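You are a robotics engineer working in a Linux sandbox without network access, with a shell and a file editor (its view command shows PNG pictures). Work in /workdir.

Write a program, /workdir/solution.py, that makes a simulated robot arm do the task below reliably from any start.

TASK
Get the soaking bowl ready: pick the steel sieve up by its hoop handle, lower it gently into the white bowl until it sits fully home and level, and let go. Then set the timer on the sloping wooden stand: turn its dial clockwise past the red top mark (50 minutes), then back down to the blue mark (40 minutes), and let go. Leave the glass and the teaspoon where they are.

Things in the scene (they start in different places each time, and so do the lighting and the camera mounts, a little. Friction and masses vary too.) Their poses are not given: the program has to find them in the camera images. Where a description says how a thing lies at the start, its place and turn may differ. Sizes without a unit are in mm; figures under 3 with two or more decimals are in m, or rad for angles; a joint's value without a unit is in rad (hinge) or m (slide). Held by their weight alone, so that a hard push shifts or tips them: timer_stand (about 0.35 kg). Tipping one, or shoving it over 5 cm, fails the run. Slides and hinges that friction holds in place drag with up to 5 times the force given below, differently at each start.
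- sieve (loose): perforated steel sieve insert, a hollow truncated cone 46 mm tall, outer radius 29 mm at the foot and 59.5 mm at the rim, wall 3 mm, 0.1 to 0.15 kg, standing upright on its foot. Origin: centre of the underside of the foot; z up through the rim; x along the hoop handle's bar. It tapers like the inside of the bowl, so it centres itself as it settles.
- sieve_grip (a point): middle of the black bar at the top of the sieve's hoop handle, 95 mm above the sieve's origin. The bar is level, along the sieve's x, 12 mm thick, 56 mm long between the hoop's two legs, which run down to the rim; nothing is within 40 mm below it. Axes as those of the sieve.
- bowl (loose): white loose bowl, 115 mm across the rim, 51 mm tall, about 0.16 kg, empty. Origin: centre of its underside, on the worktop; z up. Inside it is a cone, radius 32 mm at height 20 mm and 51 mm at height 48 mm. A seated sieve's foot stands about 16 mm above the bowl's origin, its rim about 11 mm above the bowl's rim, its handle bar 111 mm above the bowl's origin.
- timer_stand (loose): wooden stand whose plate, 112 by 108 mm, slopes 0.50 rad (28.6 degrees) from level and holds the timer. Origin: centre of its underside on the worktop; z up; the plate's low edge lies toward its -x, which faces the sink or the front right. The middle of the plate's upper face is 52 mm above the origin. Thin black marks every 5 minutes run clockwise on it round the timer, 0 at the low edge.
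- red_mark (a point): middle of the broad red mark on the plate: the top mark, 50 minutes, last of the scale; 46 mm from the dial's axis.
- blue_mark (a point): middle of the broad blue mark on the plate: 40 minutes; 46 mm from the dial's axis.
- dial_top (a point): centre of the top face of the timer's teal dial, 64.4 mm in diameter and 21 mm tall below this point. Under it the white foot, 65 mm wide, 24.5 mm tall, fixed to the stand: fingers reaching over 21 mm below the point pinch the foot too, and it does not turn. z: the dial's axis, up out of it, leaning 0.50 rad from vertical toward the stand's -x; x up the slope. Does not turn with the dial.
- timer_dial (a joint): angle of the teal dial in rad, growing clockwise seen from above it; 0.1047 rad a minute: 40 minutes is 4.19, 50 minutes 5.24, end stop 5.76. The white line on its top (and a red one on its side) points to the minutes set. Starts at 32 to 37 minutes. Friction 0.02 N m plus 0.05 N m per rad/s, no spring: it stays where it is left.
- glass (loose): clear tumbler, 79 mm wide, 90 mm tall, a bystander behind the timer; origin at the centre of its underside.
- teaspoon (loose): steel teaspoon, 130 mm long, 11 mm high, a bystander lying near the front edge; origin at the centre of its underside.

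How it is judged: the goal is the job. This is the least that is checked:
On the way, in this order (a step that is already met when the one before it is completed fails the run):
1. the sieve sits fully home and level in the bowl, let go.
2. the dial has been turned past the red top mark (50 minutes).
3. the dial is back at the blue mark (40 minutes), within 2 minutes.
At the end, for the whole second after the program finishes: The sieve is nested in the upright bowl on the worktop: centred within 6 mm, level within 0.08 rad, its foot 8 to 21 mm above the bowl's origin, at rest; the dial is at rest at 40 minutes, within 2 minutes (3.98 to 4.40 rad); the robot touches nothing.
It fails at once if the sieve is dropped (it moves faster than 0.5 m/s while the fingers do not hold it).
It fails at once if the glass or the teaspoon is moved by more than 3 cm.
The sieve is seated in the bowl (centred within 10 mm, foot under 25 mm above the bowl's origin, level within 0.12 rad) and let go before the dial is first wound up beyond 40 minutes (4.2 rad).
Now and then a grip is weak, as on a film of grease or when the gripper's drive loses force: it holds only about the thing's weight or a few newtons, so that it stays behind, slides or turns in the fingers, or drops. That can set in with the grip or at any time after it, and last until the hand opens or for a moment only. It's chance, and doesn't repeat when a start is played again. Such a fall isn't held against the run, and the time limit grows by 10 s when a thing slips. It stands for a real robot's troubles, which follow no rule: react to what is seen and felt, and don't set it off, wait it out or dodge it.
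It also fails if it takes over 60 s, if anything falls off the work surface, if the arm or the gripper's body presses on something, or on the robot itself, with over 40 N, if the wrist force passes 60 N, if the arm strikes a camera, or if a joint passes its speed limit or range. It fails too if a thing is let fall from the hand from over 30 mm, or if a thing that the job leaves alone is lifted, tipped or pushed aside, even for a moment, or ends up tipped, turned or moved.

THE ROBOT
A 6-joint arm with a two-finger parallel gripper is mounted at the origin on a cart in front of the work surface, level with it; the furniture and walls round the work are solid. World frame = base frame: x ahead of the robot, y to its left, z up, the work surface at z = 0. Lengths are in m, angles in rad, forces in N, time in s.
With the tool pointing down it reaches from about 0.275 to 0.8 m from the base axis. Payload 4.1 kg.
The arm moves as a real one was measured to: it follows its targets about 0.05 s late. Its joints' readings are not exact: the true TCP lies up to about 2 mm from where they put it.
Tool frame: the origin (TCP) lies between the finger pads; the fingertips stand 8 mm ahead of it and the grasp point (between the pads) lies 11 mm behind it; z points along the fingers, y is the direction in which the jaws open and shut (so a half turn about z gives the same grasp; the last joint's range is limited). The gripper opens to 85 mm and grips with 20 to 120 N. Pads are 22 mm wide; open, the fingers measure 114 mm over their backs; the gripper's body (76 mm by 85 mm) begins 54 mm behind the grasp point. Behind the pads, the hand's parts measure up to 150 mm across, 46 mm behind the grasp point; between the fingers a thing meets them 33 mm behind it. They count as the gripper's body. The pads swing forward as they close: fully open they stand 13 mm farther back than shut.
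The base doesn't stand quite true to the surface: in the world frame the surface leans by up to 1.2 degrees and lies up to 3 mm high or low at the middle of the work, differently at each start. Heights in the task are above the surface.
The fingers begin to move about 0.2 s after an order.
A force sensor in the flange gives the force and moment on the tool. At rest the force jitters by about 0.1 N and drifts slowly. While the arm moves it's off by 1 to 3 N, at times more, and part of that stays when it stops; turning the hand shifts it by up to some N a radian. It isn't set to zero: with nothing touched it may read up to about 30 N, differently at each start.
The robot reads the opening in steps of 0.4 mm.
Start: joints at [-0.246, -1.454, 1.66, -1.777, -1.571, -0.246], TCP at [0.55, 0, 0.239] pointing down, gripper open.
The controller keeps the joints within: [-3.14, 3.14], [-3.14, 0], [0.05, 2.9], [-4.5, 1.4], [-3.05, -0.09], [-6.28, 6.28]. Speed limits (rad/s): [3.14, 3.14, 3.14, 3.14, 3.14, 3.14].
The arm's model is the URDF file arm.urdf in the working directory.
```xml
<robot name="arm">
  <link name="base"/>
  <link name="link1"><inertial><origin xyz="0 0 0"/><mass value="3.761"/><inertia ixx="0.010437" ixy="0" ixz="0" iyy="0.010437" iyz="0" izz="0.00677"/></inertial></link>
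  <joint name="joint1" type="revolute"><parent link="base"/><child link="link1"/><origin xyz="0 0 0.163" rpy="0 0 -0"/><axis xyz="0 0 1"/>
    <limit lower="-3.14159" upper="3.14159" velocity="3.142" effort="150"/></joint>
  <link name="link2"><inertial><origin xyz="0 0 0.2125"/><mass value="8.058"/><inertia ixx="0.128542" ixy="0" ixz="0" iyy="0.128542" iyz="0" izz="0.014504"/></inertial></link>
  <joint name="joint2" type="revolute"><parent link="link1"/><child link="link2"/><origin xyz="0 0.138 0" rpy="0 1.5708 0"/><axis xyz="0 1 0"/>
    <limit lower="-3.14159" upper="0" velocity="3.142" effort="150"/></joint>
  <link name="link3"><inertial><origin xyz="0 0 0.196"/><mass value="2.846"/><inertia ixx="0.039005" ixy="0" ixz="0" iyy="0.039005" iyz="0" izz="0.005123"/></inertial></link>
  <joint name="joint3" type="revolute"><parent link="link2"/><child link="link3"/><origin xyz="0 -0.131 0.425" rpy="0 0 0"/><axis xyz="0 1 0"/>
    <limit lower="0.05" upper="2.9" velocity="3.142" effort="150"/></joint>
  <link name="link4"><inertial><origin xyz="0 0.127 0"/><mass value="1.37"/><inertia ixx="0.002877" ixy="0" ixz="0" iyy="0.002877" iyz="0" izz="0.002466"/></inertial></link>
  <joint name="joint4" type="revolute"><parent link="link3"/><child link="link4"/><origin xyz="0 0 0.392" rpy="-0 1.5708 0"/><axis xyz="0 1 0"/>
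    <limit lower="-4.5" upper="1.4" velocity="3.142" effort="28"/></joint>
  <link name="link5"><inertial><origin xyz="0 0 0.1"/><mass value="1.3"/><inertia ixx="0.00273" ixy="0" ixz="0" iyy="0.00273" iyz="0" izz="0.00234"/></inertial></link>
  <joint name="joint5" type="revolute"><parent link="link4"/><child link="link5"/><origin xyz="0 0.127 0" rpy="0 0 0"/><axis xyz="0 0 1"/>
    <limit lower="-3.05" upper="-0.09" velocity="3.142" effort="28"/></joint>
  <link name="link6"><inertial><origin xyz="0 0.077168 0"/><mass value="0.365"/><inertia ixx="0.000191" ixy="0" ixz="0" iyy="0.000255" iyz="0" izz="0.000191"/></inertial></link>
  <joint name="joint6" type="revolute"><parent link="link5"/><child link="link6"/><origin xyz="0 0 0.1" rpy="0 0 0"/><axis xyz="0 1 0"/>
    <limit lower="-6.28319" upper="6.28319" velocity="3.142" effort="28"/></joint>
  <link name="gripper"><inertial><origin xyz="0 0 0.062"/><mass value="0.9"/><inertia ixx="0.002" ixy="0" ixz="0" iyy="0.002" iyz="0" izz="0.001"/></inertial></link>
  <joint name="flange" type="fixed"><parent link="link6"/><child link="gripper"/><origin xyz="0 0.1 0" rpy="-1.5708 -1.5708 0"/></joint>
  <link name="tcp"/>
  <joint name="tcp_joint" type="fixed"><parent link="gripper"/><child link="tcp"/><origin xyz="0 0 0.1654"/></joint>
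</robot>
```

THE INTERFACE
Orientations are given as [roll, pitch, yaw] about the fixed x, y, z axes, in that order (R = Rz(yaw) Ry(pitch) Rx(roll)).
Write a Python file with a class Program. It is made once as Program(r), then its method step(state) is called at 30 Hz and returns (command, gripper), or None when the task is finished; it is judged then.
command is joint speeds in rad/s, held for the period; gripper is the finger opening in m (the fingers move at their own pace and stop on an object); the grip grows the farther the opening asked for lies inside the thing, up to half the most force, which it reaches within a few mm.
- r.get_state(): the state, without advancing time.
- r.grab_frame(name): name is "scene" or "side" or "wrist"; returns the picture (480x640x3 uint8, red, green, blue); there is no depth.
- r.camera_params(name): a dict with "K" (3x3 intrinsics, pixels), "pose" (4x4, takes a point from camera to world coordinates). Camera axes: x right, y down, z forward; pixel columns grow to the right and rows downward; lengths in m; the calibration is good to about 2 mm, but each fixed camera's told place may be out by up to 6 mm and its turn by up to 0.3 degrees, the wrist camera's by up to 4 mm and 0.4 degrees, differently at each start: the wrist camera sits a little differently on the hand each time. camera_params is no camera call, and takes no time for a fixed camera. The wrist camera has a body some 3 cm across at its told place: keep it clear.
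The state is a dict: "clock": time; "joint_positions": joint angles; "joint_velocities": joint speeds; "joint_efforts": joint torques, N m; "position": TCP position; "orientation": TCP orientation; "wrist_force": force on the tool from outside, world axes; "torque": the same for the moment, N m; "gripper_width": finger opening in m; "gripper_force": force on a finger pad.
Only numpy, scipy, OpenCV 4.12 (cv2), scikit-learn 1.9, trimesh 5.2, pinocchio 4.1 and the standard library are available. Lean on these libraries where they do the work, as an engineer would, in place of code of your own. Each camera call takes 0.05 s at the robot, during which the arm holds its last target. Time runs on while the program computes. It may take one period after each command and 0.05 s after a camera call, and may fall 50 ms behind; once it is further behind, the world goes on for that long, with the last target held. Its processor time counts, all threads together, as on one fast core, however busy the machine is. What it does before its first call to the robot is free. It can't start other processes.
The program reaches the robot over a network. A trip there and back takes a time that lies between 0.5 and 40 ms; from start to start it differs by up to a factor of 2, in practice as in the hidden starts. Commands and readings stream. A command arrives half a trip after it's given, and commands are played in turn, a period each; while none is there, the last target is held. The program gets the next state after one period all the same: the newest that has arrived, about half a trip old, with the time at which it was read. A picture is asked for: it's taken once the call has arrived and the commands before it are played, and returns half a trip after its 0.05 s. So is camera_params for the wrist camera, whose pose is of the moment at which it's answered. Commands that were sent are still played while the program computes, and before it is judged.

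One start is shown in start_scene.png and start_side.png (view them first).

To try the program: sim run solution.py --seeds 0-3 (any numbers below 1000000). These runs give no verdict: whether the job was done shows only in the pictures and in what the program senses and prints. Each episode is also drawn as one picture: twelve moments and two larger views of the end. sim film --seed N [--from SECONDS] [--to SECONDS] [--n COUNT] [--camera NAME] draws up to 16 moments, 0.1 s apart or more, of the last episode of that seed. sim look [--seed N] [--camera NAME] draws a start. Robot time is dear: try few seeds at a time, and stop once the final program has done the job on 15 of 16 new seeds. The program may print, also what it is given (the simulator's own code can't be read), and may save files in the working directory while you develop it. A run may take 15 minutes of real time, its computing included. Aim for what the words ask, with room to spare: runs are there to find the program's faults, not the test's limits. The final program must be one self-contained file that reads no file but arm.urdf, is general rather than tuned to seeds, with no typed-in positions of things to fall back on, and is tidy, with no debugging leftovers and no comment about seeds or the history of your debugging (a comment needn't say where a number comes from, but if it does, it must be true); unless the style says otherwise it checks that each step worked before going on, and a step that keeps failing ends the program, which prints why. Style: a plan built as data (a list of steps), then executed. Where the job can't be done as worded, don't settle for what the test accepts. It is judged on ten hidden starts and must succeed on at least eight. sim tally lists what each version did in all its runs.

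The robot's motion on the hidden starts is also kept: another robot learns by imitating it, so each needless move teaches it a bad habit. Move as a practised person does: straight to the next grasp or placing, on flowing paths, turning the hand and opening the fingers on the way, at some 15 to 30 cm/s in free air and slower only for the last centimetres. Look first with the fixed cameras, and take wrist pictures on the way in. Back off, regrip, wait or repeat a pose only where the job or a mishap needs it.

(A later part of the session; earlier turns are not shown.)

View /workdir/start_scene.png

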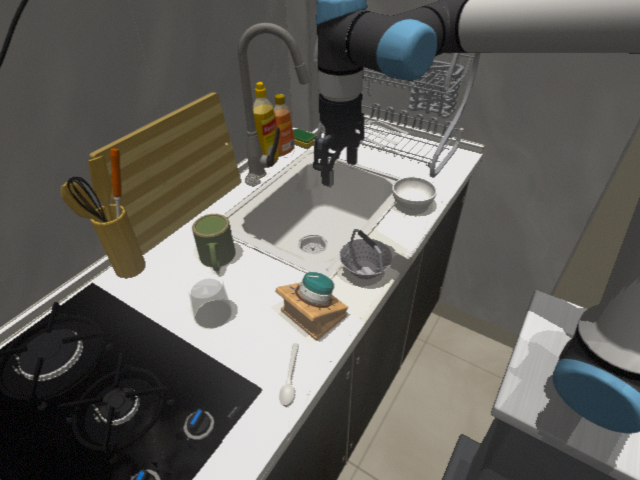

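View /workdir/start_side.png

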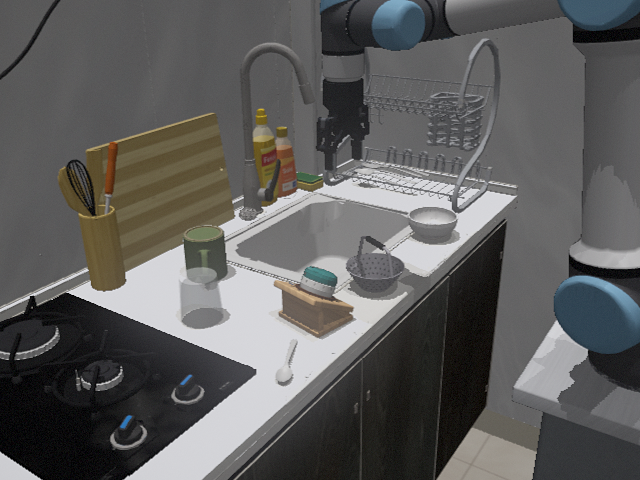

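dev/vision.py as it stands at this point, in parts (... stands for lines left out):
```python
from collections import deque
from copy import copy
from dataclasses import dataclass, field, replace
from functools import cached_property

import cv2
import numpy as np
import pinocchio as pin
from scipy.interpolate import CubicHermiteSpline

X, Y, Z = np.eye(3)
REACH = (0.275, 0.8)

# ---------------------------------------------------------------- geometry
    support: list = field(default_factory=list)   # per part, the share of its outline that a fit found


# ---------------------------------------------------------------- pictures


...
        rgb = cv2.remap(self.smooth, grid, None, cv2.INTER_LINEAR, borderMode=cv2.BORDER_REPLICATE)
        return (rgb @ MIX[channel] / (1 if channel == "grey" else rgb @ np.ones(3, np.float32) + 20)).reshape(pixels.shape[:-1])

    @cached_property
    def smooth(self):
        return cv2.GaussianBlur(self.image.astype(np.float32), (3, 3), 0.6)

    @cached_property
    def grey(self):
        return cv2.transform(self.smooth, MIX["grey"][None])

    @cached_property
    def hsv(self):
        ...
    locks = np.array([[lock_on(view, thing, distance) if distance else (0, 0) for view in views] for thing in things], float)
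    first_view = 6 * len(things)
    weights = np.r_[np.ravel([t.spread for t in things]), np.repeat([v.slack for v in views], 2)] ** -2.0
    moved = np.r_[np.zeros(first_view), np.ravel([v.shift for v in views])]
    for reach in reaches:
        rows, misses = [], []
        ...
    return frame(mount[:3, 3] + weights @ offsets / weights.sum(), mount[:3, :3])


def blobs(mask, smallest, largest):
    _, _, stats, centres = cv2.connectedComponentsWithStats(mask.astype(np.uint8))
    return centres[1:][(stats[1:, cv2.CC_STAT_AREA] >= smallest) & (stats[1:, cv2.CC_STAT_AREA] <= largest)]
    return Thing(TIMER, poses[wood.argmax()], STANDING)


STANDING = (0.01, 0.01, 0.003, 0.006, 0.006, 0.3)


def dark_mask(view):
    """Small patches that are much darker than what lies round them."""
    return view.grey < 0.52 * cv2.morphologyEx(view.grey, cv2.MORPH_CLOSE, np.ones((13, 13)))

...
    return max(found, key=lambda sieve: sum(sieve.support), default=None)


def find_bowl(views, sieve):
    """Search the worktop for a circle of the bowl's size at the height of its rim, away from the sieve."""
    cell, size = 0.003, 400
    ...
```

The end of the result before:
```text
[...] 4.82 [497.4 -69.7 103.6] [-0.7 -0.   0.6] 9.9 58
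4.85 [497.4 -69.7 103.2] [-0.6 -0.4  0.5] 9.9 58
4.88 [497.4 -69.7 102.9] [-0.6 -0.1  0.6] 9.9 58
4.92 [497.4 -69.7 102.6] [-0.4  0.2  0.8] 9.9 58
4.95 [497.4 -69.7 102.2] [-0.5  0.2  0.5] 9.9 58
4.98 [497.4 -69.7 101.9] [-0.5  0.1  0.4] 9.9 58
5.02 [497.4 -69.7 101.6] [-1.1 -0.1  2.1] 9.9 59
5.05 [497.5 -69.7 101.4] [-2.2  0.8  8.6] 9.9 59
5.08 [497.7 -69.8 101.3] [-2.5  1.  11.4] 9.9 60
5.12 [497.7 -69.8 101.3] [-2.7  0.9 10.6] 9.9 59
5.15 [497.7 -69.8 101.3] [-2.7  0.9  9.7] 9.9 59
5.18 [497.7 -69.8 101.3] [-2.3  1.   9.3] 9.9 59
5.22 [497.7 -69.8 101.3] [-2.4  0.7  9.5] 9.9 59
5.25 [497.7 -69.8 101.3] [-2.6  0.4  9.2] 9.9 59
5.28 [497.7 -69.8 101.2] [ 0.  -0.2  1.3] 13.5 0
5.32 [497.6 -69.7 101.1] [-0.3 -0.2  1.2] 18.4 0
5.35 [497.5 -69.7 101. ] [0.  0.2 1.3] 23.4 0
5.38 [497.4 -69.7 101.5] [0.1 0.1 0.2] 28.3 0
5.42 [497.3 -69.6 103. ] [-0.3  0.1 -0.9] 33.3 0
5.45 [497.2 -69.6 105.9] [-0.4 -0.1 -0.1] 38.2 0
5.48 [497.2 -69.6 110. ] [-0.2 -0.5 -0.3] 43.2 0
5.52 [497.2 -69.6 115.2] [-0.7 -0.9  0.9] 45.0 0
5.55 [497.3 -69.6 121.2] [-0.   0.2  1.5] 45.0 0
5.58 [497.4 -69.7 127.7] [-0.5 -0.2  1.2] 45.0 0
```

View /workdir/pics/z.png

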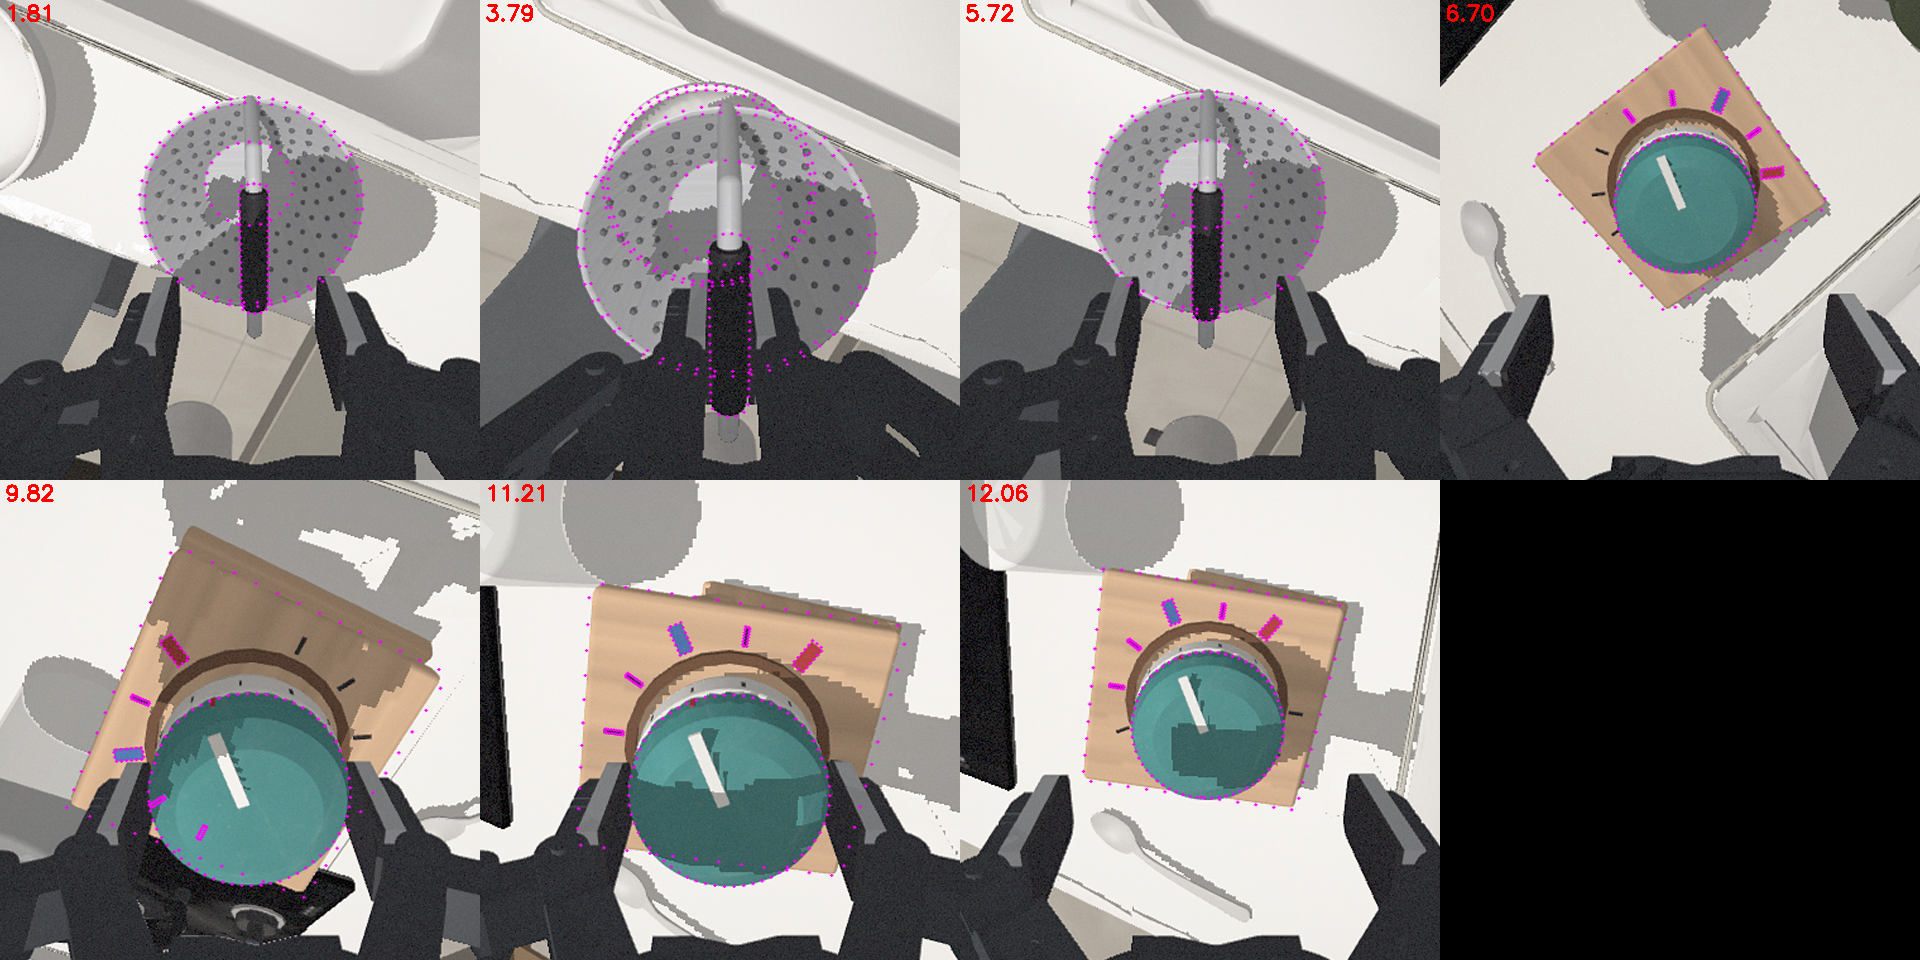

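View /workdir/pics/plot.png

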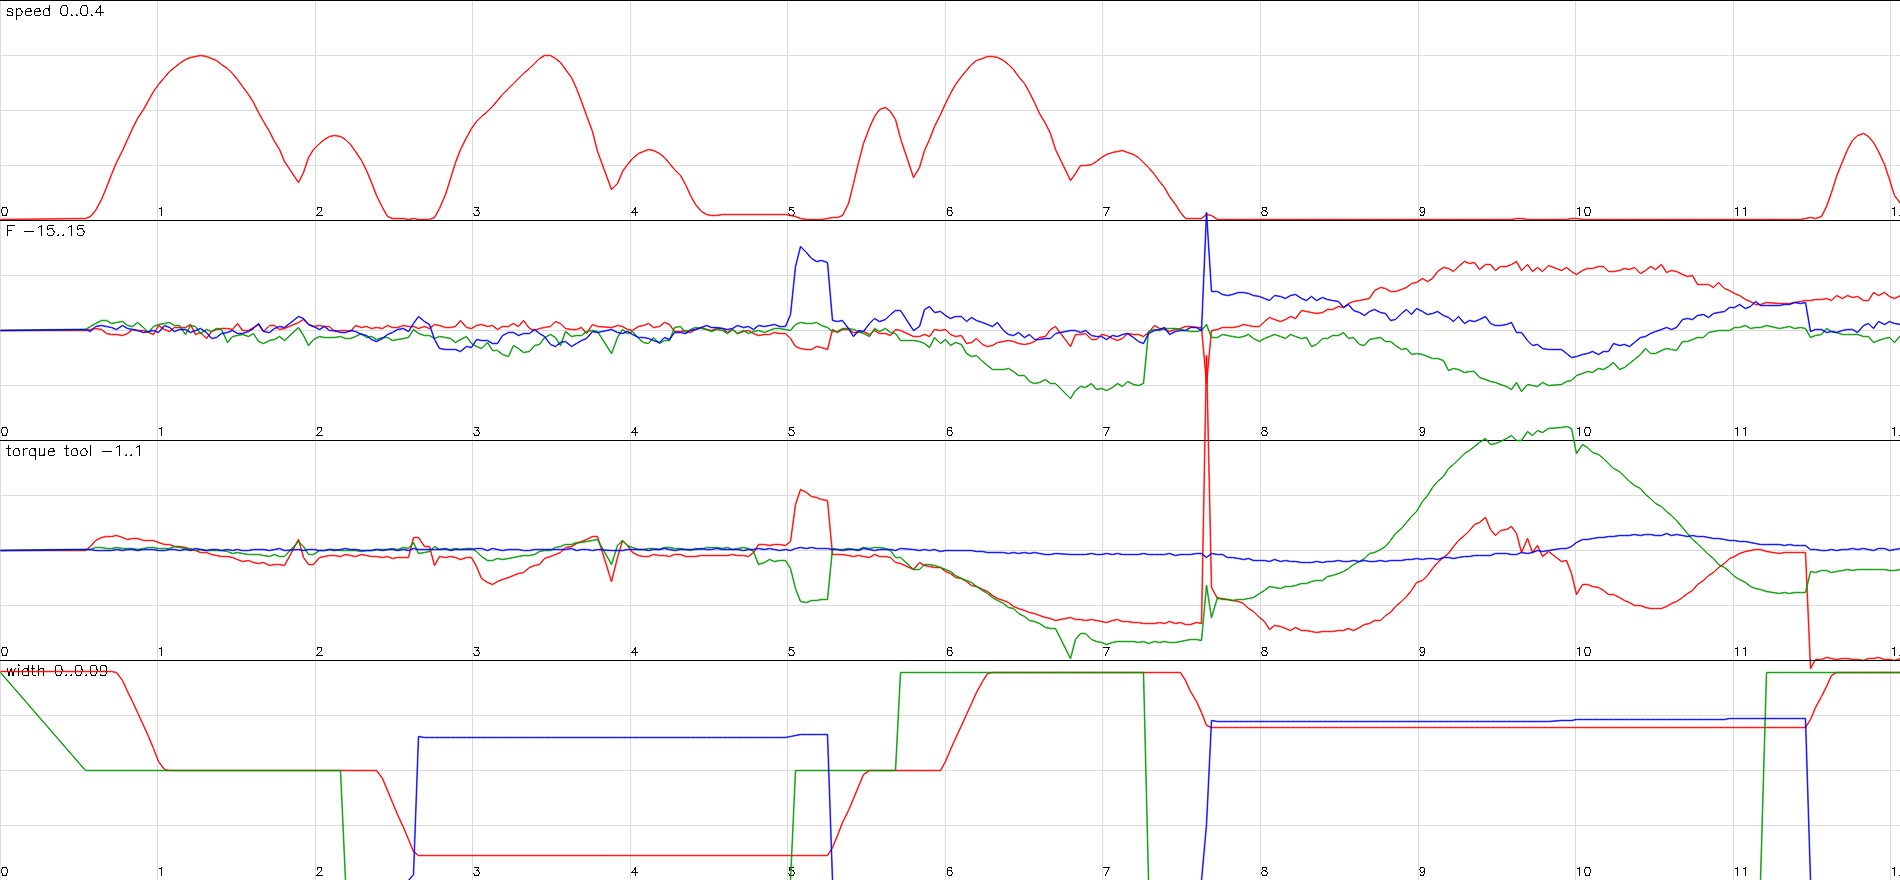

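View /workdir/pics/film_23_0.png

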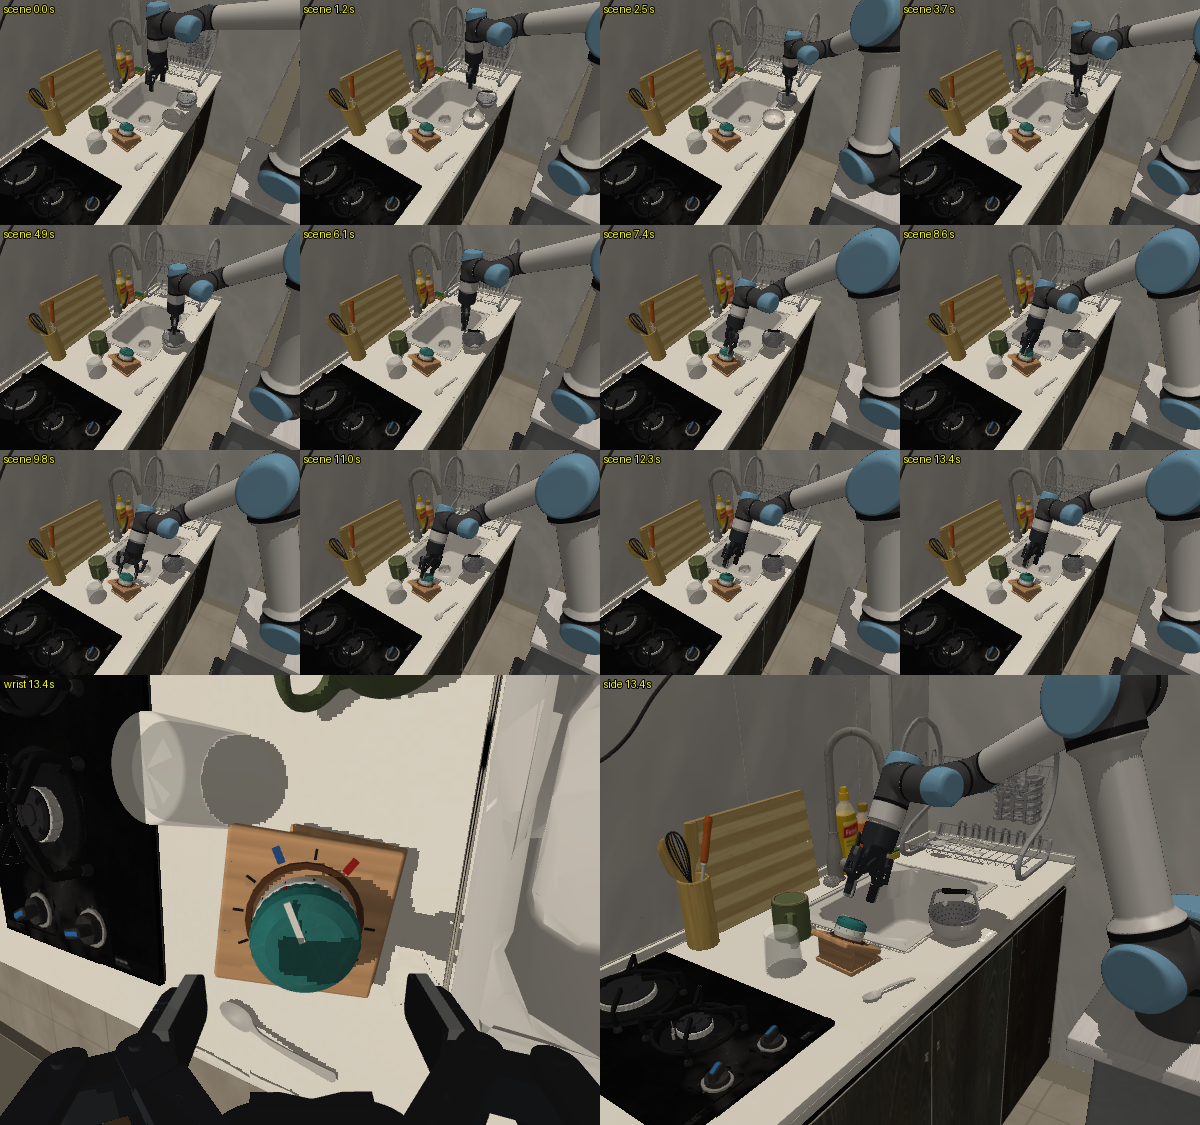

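```bash
cd /workdir/dev; python - <<'E'
s=open('vision.py').read()
a=s.index('def blobs(');b=s.index('def find_bowl')
s=s[:a]+'''def blobs(masks, smallest, largest):
    """Centres of the patches of a fitting size in any of the masks, each once."""
    found = []
    for mask in masks:
        _, _, stats, centres = cv2.connectedComponentsWithStats(cv2.morphologyEx(mask.astype(np.uint8), cv2.MORPH_OPEN, np.ones((3, 3))))
        for centre, area in zip(centres[1:], stats[1:, cv2.CC_STAT_AREA]):
            if smallest <= area <= largest and all(np.linalg.norm(centre - other) > 2 for other in found):
                found.append(centre)
    return found


def within_reach(points):
    distance = np.linalg.norm(points[..., :2], axis=-1)
    return (distance > REACH[0]) & (distance < REACH[1]) & (points[..., 0] > 0)


def triangulate(views, pixels, heights):
    """Pair the blobs of two views: (point, its two pixels) wherever their rays meet within reach."""
    if not (pixels[0] and pixels[1]):
        return []
    a, b = (view.pose[:3, 3] for view in views)
    u, w = np.array([views[0].ray(p) for p in pixels[0]])[:, None], np.array([views[1].ray(p) for p in pixels[1]])[None]
    normal = np.cross(u, w)
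    normal /= np.sum(normal ** 2, axis=-1, keepdims=True) + 1e-12
    p = a + u * np.sum(np.cross(b - a, w) * normal, axis=-1, keepdims=True)
    q = b + w * np.sum(np.cross(b - a, u) * normal, axis=-1, keepdims=True)
    meet = (np.linalg.norm(p - q, axis=-1) < 0.025) & within_reach(p) & (p[..., 2] > heights[0]) & (p[..., 2] < heights[1])
    return [((p[i, j] + q[i, j]) / 2, (pixels[0][i], pixels[1][j])) for i, j in np.argwhere(meet)]


def at_height(views, pixels, height):
    """The point at a given height that comes nearest to the pixels' rays."""
    across = [np.eye(3) - np.outer(r, r) for r in (v.ray(p) for v, p in zip(views, pixels))]
    target = np.concatenate([m @ (v.pose[:3, 3] - height * Z) for m, v in zip(across, views)])
    return np.r_[np.linalg.lstsq(np.vstack(across)[:, :2], target, rcond=None)[0], height]


def aimed(views, pixels, point):
    """Copies of the views, shifted so that they see a point at the given pixels."""
    views = [copy(view) for view in views]
    for view, pixel in zip(views, pixels):
        view.shift = view.shift + pixel - view.project(point)
    return views


def find_timer(fixed):
    """The teal dial gives the timer's place, and the wooden plate round it the way it slopes."""
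    depth = 0.008   # of the middle of what shows of the dial, below its top
    height = PLATE_HEIGHT + (PLATE_DEPTH - depth) * np.cos(SLOPE)
    hsv = [cv2.cvtColor(view.image, cv2.COLOR_RGB2HSV) for view in fixed]
    pixels = [blobs([cv2.morphologyEx(cv2.inRange(image, (65, saturation, 25), (97, 255, 255)), cv2.MORPH_CLOSE, np.ones((3, 3)))
                     for saturation in (25, 50)], 120, 2500) for image in hsv]
    plate = box(np.linspace(-0.052, 0.052, 9), np.linspace(-0.05, 0.05, 9), (-PLATE_DEPTH,))
    best, timer = 0.3, None
    for _, pair in triangulate(fixed, pixels, (height - 0.06, height + 0.06)):
        centre = at_height(fixed, pair, height)
        poses = [frame(centre, turn(Z, yaw) @ turn(Y, -SLOPE)) @ frame(depth * Z) for yaw in np.arange(0, 2 * np.pi, 0.08)]
        points = np.array([apply(pose, plate) for pose in poses])
        wood = np.mean([view.sample("wood", view.project(points)) > 0.1 for view in aimed(fixed, pair, centre)], axis=(0, 2))
        if wood.max() > best:
            best, timer = wood.max(), Thing(TIMER, poses[wood.argmax()], STANDING)
    return timer


def dark_blobs(view):
    """Patches of about the bar's size that are much darker than what lies round them."""
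    kernel, smallest, largest = (41, 200, 5000) if view.close_up else (13, 15, 400)
    around = cv2.morphologyEx(view.grey, cv2.MORPH_CLOSE, np.ones((kernel, kernel)))
    return blobs([view.grey < share * around for share in (0.4, 0.55, 0.7)], smallest, largest)


def bar_guess(views, centre, pitches):
    """How like the bar the views look round a point, and the bar's pose there with the sieve hanging below."""
    angles = box(np.arange(-np.pi / 2, np.pi / 2, 0.1), pitches, (0,))
    axes = Rotation.from_euler("ZYX", angles).apply(X)
    points = centre + axes[:, None] * np.linspace(-0.45, 0.45, 11)[:, None] * BAR_LENGTH
    score = 0
    for view in views:
        aside = BAR_THICKNESS * unit(np.cross(axes, centre - view.pose[:3, 3]))[:, None]
        on, left, right = (view.sample("grey", view.project(points + side * aside)) for side in (0, -1, 1))
        beside = np.minimum(left, right)
        score = score + np.mean((beside - on) / (beside + on + 0.05), axis=1) / len(views)
    return score.max(), frame(centre, Rotation.from_euler("ZYX", angles[score.argmax()]).as_matrix())


def edge_score(view, points):
    """How well closed curves (curve, point, xyz) follow edges in a picture, up to 1."""
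    pixels = view.project(points)
    along = unit(np.roll(pixels, -1, axis=1) - np.roll(pixels, 1, axis=1)) * (3 if view.close_up else 1.5)
    across, along = (np.abs(view.sample("grey", pixels + d) - view.sample("grey", pixels - d)) for d in (along[..., ::-1] * [1, -1], along))
    return np.mean((across - along) / (across + along + 0.03) * view.contains(pixels), axis=1)


def best_sieve(sieves):
    sieves = [sieve for sieve in sieves if sieve.support[0] > 0.55 and sieve.support[1] > 0.45]
    return max(sieves, key=lambda sieve: sum(sieve.support), default=None)


def find_standing_sieve(fixed):
    """The black bar, at the height it has on a standing sieve, gives the sieve's place and turn."""
    guesses = []
    for _, pair in triangulate(fixed, [dark_blobs(view) for view in fixed], (BAR_HEIGHT - 0.06, BAR_HEIGHT + 0.06)):
        centre = at_height(fixed, pair, BAR_HEIGHT)
        views = aimed(fixed, pair, centre)
        guesses.append((*bar_guess(views, centre, (0,)), views))
    sieves = []
    for _, pose, views in sorted(guesses, key=lambda guess: -guess[0])[:5]:
        sieves.append(Thing(SIEVE, pose, STANDING))
        fit(sieves[-1:], views, 0, (3, 2, 2))
    return best_sieve(sieves)


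def find_fallen_sieve(views):
    """The sieve, however it lies: first its bar, then the way its rim hangs from the bar."""
    guesses = []
    for pair in combinations([(view, dark_blobs(view)) for view in views], 2):
        two, pixels = zip(*pair)
        for centre, seen in triangulate(two, pixels, (0, 0.17)):
            guesses.append(bar_guess(aimed(two, seen, centre), centre, np.arange(-1.2, 1.21, 0.15)))
    sieves, bars = [], []
    for _, pose in sorted(guesses, key=lambda guess: -guess[0])[:10]:
        bar = Thing([BAR], pose, LOOSE)
        fit([bar], views, 0.012, (4, 3, 2, 2))
        if bar.support[0] < 0.5 or any(np.linalg.norm(bar.pose[:3, 3] - other) < 0.003 for other in bars):
            continue
        bars.append(bar.pose[:3, 3])
        poses = [bar.pose @ frame(rotation=turn(X, roll)) for roll in np.arange(-2.2, 2.2, 0.03)]
        rims = np.array([apply(pose, SIEVE_LIP.points) for pose in poses])
        score = sum(edge_score(view, rims) for view in views)
        for i in sorted(find_peaks(score, distance=6)[0], key=lambda i: -score[i])[:3]:
            sieves.append(Thing(SIEVE, poses[i], LOOSE))
            fit(sieves[-1:], views, 0, (6, 4, 3, 2, 2))
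    return best_sieve(sieves)


'''+s[b:]
s=s.replace('''    @cached_property
    def hsv(self):
        return cv2.cvtColor(self.image, cv2.COLOR_RGB2HSV)

''','')
s=s.replace('''# ---------------------------------------------------------------- pictures''','''STANDING = (0.01, 0.01, 0.003, 0.006, 0.006, 0.3)
LOOSE = (0.01, 0.01, 0.01, 0.2, 0.2, 0.2)


# ---------------------------------------------------------------- pictures''')
s=s.replace("from functools import cached_property\n","from functools import cached_property\nfrom itertools import combinations\n").replace("import CubicHermiteSpline\n","import CubicHermiteSpline\nfrom scipy.signal import find_peaks\nfrom scipy.spatial.transform import Rotation\n")
s=s.replace("    moved = np.r_[np.zeros(first_view), np.ravel([v.shift for v in views])]","    moved = np.zeros(len(weights))")
open('vision.py','w').write(s)
E
cd ..; for s in $(seq 16 47); do sim run dev/cap.py --seeds $s >/dev/null; mv data/tmp.pkl data/s$s.pkl; done; cd dev
cat > v3.py <<'E'
from common import *
import time
cv2.setNumThreads(1)
np.set_printoptions(precision=1,suppress=True,linewidth=220)
ims=[];offs=[]
for s in range(48):
    d=load(s); t=time.time()
    told=np.linalg.inv(T(d['state']))@d['wrist'][1]['pose']
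    m=true_mount(d['wrist'][0],d['wrist'][1]['K'],told); offs.append((m-told)[:3,3]*1000)
    V=[View(d[n][0],d[n][1]['K'],d[n][1]['pose'],2.5,False) for n in('scene','side')]+[View(d['wrist'][0],d['wrist'][1]['K'],T(d['state'])@m,.3)]
    tm=find_timer(V[:2]); sv=find_standing_sieve(V[:2])
    if tm is None or sv is None: print(s,'FAIL',tm is None,sv is None); continue
    s0=np.round(sv.support,2).tolist(); y0=np.arctan2(tm.pose[1,0],tm.pose[0,0])
    fit([tm,sv],V,.025); b=find_bowl(V,sv); fit([tm,sv,b],V,.018); t=time.time()-t
    for v in V: v.slack=.3
    t1=time.time(); f=find_fallen_sieve(V); t1=time.time()-t1
    print(s,offs[-1],'t',tm.pose[:3,3]*1e3,'%.2f %.2f'%(y0,np.arctan2(tm.pose[1,0],tm.pose[0,0])),np.array(tm.support)[[0,1,6]],'s',sv.pose[:3,3]*1e3,'%.1f'%np.arctan2(sv.pose[1,0],sv.pose[0,0]),s0[:2],np.array(sv.support),'b',b.pose[:3,3]*1e3,np.array(b.support),'%.2f %.2f'%(t,t1),f and '%.1f %.2f'%(np.linalg.norm((f.pose-sv.pose)[:3,3])*1e3,angle_between(f.pose[:3,2],Z)))
    ims+=[draw(V[2],[x],apply(x.pose,o),90,210) for x,o in((tm,-.03*Z),(sv,-.04*Z),(b,.04*Z))]
print(np.mean(offs,0),np.std(offs,0))
grid(ims[48:],9)
E
python v3.py
```

View /workdir/pics/z.png

```text
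0 [0.6 0.1 1.1] t [625.7 133.   95.5] 1.60 1.42 [0.7 0.6 1. ] s [ 501.3 -238.4   94.5] 0.4 [1.0, 0.82] [0.9 0.7 0.5 0.8] b [496.8 -68.4   1.6] [0.8 0.4] 0.65 1.60 1.8 0.06
1 [0.8 4.4 1. ] t [609.3 189.3  90.8] 0.80 0.87 [0.7 0.4 0.9] s [496.3 -14.8  97.5] -0.2 [0.92, 0.82] [0.9 0.9 0.6 0.6] b [ 494.6 -277.4    0.6] [0.6 0.6] 0.72 2.82 1.2 0.03
2 [ 1.5  1.  -0.2] t [632.  140.1  92.8] 1.20 1.12 [0.6 0.3 1. ] s [ 496.5 -254.2   92.3] -0.8 [0.88, 0.91] [0.9 0.9 0.6 0.7] b [490.8 -67.6  -1.5] [0.7 0.7] 0.94 3.58 0.4 0.00
3 [-1.6  1.5  1.5] t [588.5 145.5  89.4] 1.44 1.36 [0.7 0.4 1. ] s [486.4 -72.6  90.6] -0.6 [0.85, 0.91] [0.9 0.9 0.4 0.4] b [ 488.5 -276.1   -6.8] [0.6 0.6] 0.88 3.24 0.7 0.01
4 [-1.9  1.5 -3.2] t [601.7 180.6  92.5] 1.60 1.60 [0.6 0.3 0.1] s [ 498.1 -282.    99.7] -0.6 [0.95, 0.9] [0.9 0.9 0.5 0.5] b [501.9 -49.6   4.5] [0.7 0.6] 0.74 1.69 1.4 0.02
5 [-4.3  0.5 -1.5] t [571.9 189.1  93.1] 1.68 1.66 [0.5 0.2 0.1] s [499.7 -27.8  95.6] -0.8 [0.91, 0.91] [0.9 0.9 0.7 0.9] b [ 488.4 -280.    -4.4] [0.6 0.6] 0.99 3.92 0.7 0.02
6 [-1.5  0.5  2.7] t [557.  141.9  94.5] 1.20 1.21 [0.7 0.5 1. ] s [ 502.7 -264.3   96. ] -0.3 [0.94, 0.92] [0.9 0.9 0.4 0.7] b [494.8 -63.7   3.4] [0.7 0.6] 0.76 2.07 3.1 0.03
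7 [-1.3  2.5  0.9] t [592.7 137.4  94.7] 1.28 1.34 [0.7 0.4 1. ] s [495.6 -20.4  96.1] 0.6 [0.97, 0.83] [1.  0.8 0.4 0.5] b [ 491.9 -242.4   -3.5] [0.6 0.6] 0.57 2.16 0.1 0.01
8 [-0.4  3.   1. ] t [596.8 197.2  90.4] 0.72 0.80 [0.8 0.4 0.9] s [ 500.5 -282.1   95.1] -0.3 [0.96, 0.84] [1.  0.8 0.6 0.5] b [491.6 -12.8   0.2] [0.8 0.4] 0.56 1.20 19.0 0.14
9 [-1.4 -0.   0.5] t [609.7 155.7  89.5] 0.96 1.02 [0.7 0.4 1. ] s [502.5 -67.4  97.8] 0.8 [0.94, 0.8] [0.9 0.8 0.6 0.8] b [ 500.2 -238.3    3. ] [0.6 0.6] 0.65 1.72 0.9 0.03
10 [ 1.2  4.  -1.9] t [573.8 225.1  93.9] 1.12 1.06 [0.7 0.4 0.9] s [ 496.4 -302.4   93.5] 0.6 [0.96, 0.93] [1.  0.8 0.6 0.8] b [502.1 -73.8   1.5] [0.6 0.6] 0.55 0.88 None
11 [ 1.7  0.5 -1.2] t [597.9 246.6  87. ] 1.68 1.63 [0.8 0.3 1. ] s [ 487. -240.   92.] -0.7 [0.9, 0.78] [1.  0.8 0.4 0.5] b [487.6 -51.8  -3.6] [0.7 0.6] 0.74 1.71 13.7 0.74
12 [-2.8  2.   2.3] t [496.8 249.5  88.7] 1.44 1.28 [0.6 0.3 0.9] s [489.1 -14.5  95.3] -0.7 [0.94, 0.94] [0.9 0.8 0.6 1. ] b [ 491.3 -292.2    0.9] [0.6 0.6] 0.91 3.98 0.1 0.00
13 [-1.3 -0.5  1.4] t [562.5 221.8  93.1] 0.80 0.85 [0.6 0.4 0.9] s [501.6 -23.4  97. ] -0.9 [0.91, 0.91] [0.9 0.9 0.4 0.6] b [ 489.3 -236.8    1. ] [0.7 0.7] 0.75 2.94 0.3 0.01
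14 [0.5 0.5 0.5] t [613.9 164.   90.7] 1.60 1.56 [0.9 0.1 0.2] s [499.4 -60.5  95.4] 0.4 [0.95, 0.91] [1.  0.9 0.5 0.8] b [ 498.4 -266.     0.9] [0.7 0.6] 0.63 1.39 0.1 0.01
15 [-2.4  5.1  1.6] t [640.1 150.4  92.1] 1.60 1.60 [0.8 0.3 1. ] s [ 495.3 -300.2   88.9] -0.3 [0.88, 0.77] [0.9 0.8 0.6 0.8] b [495.7 -25.2  -2. ] [0.7 0.7] 0.66 2.51 1.1 0.04
16 [0.6 2.2 2. ] t [575.  207.9  92.5] 0.96 0.96 [0.7 0.4 1. ] s [495.2 -55.9  99. ] 0.6 [0.97, 0.79] [0.9 0.8 0.5 0.8] b [ 495.8 -312.2    3. ] [0.6 0.5] 0.88 3.54 0.6 0.02
17 [-4.   2.5  2.3] t [593.2 184.2  94.9] 0.88 0.93 [0.7 0.3 1. ] s [ 489.7 -283.2   91.6] 0.2 [1.0, 0.85] [1.  0.8 0.6 0.5] b [499.2 -79.7  -1.1] [0.7 0.6] 0.78 2.73 0.2 0.01
18 [0.6 1.  2.9] t [484.5 116.3  91.4] 1.68 1.57 [0.8 0.4 1. ] s [491.4 -33.7  95.3] 0.1 [0.89, 0.76] [0.9 0.8 0.6 0.7] b [ 500.5 -266.7   -2.6] [0.7 0.7] 0.57 1.76 0.2 0.01
19 [ 0.1  3.5 -0.2] t [631.9 174.1  93.5] 1.52 1.48 [0.8 0.3 1. ] s [493.8 -17.4  94.2] 0.1 [0.9, 0.85] [0.9 0.9 0.6 0.8] b [ 492.4 -253.2   -4. ] [0.7 0.7] 0.79 3.46 0.1 0.01
20 [-1.7  1.5  1. ] t [604.7 166.1  90.6] 0.80 0.86 [0.8 0.4 1. ] s [488.2 -53.   94.9] 0.9 [0.95, 0.78] [1.  0.8 0.5 0.3] b [ 492.1 -307.4    0.4] [0.8 0.5] 0.73 1.71 0.3 0.01
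21 [-2.6  1.5  0.9] t [606.7 202.9  91.4] 1.84 1.77 [0.8 0.4 0.9] s [ 499.5 -233.7  101.6] -0.7 [0.98, 0.93] [0.9 0.9 0.5 0.5] b [500.1 -42.9   4.5] [0.7 0.7] 0.74 3.76 2.1 0.12
22 [ 0.   1.  -1.5] t [616.6 168.2  89.4] 0.88 0.95 [0.7 0.4 0.9] s [493.9 -74.6  96.5] 0.6 [1.0, 0.79] [0.9 0.7 0.5 0.6] b [ 496.9 -232.2    1.9] [0.6 0.7] 0.56 1.02 None
23 [-0.5  1.   3.4] t [617.7 217.6  92.6] 1.28 1.20 [0.8 0.3 0.9] s [ 496.9 -244.7   99.8] -0.5 [0.98, 0.82] [0.9 0.8 0.5 0.6] b [496.3 -39.    2.8] [0.7 0.7] 0.72 2.79 5.1 0.04
24 [-4.5  4.5 -1.2] t [613.5 160.5  95.9] 1.84 1.89 [0.8 0.5 1. ] s [491.3 -60.   93.5] -0.7 [0.96, 0.83] [0.9 0.8 0.7 0.9] b [ 497.7 -265.3   -5.7] [0.6 0.7] 0.88 3.47 None
25 [0.5 4.  0.4] t [554.2 253.3  91.6] 1.68 1.58 [0.6 0.3 1. ] s [ 489.6 -296.2   97.8] 0.5 [0.89, 0.92] [1.  0.9 0.5 0.5] b [490.8 -90.2   2. ] [0.8 0.7] 0.63 1.72 1.0 0.01
26 [1.6 2.5 1.3] t [496.2 208.3  88.1] 1.76 1.68 [0.7 0.1 0.2] s [ 500.6 -264.9   97.5] -0.6 [0.93, 0.95] [0.9 0.9 0.6 0.5] b [494.5 -71.3  -0.4] [0.8 0.5] 0.88 3.88 1.3 0.02
27 [-1.5 -1.  -1.5] t [627.  211.6  98.5] 1.92 1.95 [0.7 0.4 0.9] s [498.1 -67.9  96.6] -0.5 [0.94, 0.86] [0.9 0.8 0.7 1. ] b [ 503.1 -249.5   -1.4] [0.7 0.6] 0.65 2.47 None
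28 [-3.   3.5 -1.7] t [623.3 215.3  93.1] 1.44 1.40 [0.7 0.5 1. ] s [ 488.3 -287.9   94. ] 0.8 [0.93, 0.82] [0.9 0.9 0.7 0.4] b [500.  -20.5  -0.2] [0.8 0.6] 0.73 2.53 0.3 0.00
29 [0.5 1.  2.1] t [592.5 235.9  86.3] 1.52 1.53 [0.5 0.1 0.2] s [ 490.8 -309.6  100.2] -0.2 [0.88, 0.89] [0.9 0.9 0.6 0.4] b [487.1 -49.7   1.3] [0.8 0.5] 0.58 1.26 1.1 0.03
30 [ 1.   1.5 -1.6] t [571.8 139.9  88.6] 1.44 1.37 [0.7 0.3 0.9] s [ 501.1 -240.4   95.6] -0.7 [0.9, 0.91] [0.9 0.8 0.6 1. ] b [491.4 -55.7  -1.9] [0.8 0.8] 0.80 3.01 1.1 0.05
31 [-3.6 -1.4  0.1] t [633.6 207.5  94.8] 1.68 1.69 [0.8 0.5 0.9] s [499.6 -87.3  95.3] -0.6 [0.9, 0.9] [0.9 0.8 0.7 0.8] b [ 496.8 -309.7   -2.2] [0.6 0.6] 0.69 2.22 None
32 [-1.7  2.   1.7] t [638.  156.4  93.4] 1.68 1.67 [0.8 0.5 1. ] s [488.4 -44.1  96.3] 0.3 [0.98, 0.83] [0.9 0.8 0.5 0.8] b [ 497.1 -232.1    0.7] [0.6 0.6] 0.65 1.75 0.1 0.00
33 [-5.   1.5 -0.6] t [534.8 216.7  90.5] 1.36 1.29 [0.8 0.4 1. ] s [494.7 -44.5  96.9] 0.1 [0.92, 0.82] [0.9 0.7 0.7 0.8] b [ 496.7 -280.9    2.1] [0.7 0.6] 0.40 1.01 1.1 0.03
34 [1.  3.  0.5] t [556.4 222.9  90.1] 1.12 1.14 [0.7 0.3 0.9] s [ 496.6 -249.3   93.7] 0.7 [0.98, 0.85] [0.9 0.9 0.6 0.5] b [487.  -22.4  -1.3] [0.8 0.6] 0.53 1.34 0.3 0.01
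35 [ 1.2  0.5 -2.7] t [515.4 226.   93.9] 1.52 1.43 [0.6 0.3 1. ] s [492.5 -54.1  96.1] 0.7 [0.97, 0.79] [0.9 0.8 0.7 0.8] b [ 490.8 -310.7   -3.2] [0.6 0.6] 0.90 2.91 0.3 0.01
36 [-1.6  0.  -2.1] t [532.  165.6  92.4] 1.20 1.19 [0.6 0.4 0.9] s [ 499.9 -271.1   97.8] 0.7 [0.96, 0.78] [1.  0.8 0.6 0.5] b [490.7 -59.    2.5] [0.7 0.6] 0.54 1.50 1.1 0.02
37 [ 0.1  2.5 -2.6] t [626.3 164.3  87.2] 0.56 0.55 [0.9 0.5 1. ] s [498.8 -37.2  95. ] -0.8 [0.89, 0.92] [0.9 0.9 0.7 0.9] b [ 492.1 -276.2    1.8] [0.6 0.6] 0.60 1.70 0.2 0.02
38 [0.5 1.  1.1] t [616.  146.6  90.2] 1.52 1.55 [0.8 0.4 1. ] s [ 501.1 -308.    98.5] -0.1 [0.98, 0.85] [1.  0.9 0.6 0.6] b [493.7 -70.9   0.1] [0.9 0.4] 0.98 3.57 0.5 0.01
39 [-3. -0. -0.] t [557.9 165.9  94.5] 0.88 0.98 [0.7 0.4 1. ] s [493.5 -49.9  94.5] -0.5 [0.88, 0.9] [0.9 0.8 0.8 1. ] b [ 495.3 -249.8   -6.1] [0.5 0.6] 0.55 0.87 0.7 0.02
40 [-0.4  4.1 -3.1] t [551.5 187.6  92.6] 1.12 1.12 [0.6 0.3 1. ] s [499.  -33.7 100.4] -0.3 [0.91, 0.9] [0.9 0.9 0.7 0.8] b [ 499.3 -236.     4.8] [0.6 0.7] 0.72 2.58 0.6 0.02
41 [-3.5  1.5  2.7] t [520.6 241.9  88. ] 1.76 1.62 [0.7 0.3 1. ] s [ 497.9 -285.7   99.6] 0.2 [1.0, 0.8] [1.  0.8 0.5 0.4] b [500.7 -29.2   1.7] [0.7 0.3] 0.51 1.36 1.5 0.03
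42 [-0.9  3.  -0.1] t [555.7 216.   97.8] 1.84 1.81 [0.6 0.5 1. ] s [ 491.  -234.7   95.7] 0.5 [1.0, 0.86] [0.9 0.8 0.7 0.8] b [500.4 -56.4   2.4] [0.8 0.7] 1.02 4.44 0.9 0.03
43 [-4.2  1.6  0.8] t [605.2 176.5  91.7] 0.96 0.99 [0.8 0.4 0.9] s [ 495.9 -295.6   96.6] -0.5 [0.96, 0.92] [1.  0.9 0.6 0.4] b [497.1 -87.9   0.7] [0.7 0.6] 0.78 2.42 0.2 0.01
44 [-1.3  4.   2.5] t [549.1 239.4  86.8] 1.76 1.59 [0.6 0.3 1. ] s [ 488.5 -242.5   97.6] -0.3 [0.96, 0.92] [1.  0.8 0.7 0.5] b [487.3 -69.7  -0. ] [0.8 0.7] 0.65 1.46 None
45 [ 0.6  2.  -1.2] t [531.5 215.6  92.5] 1.84 1.66 [0.7 0.3 1. ] s [ 495.6 -251.5   98.1] 0.2 [0.96, 0.86] [0.9 0.8 0.5 0.5] b [496.  -49.6   2.3] [0.7 0.6] 0.83 2.70 2.5 0.03
46 [-3.9  2.  -0.1] t [607.6 183.3  89.1] 1.68 1.59 [0.8 0.6 1. ] s [ 504.5 -303.3   97.8] 0.5 [0.93, 0.86] [1.  0.8 0.6 0.5] b [502.8 -83.7   0.4] [0.8 0.6] 0.60 1.66 0.4 0.02
47 [-2.6  2.1 -2.6] t [545.3 226.6  87.2] 1.04 1.08 [0.7 0.3 0.9] s [ 502.4 -288.    95.4] 0.6 [1.0, 0.8] [1.  0.9 0.5 0.6] b [497.9 -31.7  -0.8] [0.8 0.4] 0.53 1.80 0.9 0.02
[-1.1  1.8  0.2] [1.9 1.5 1.7]
```

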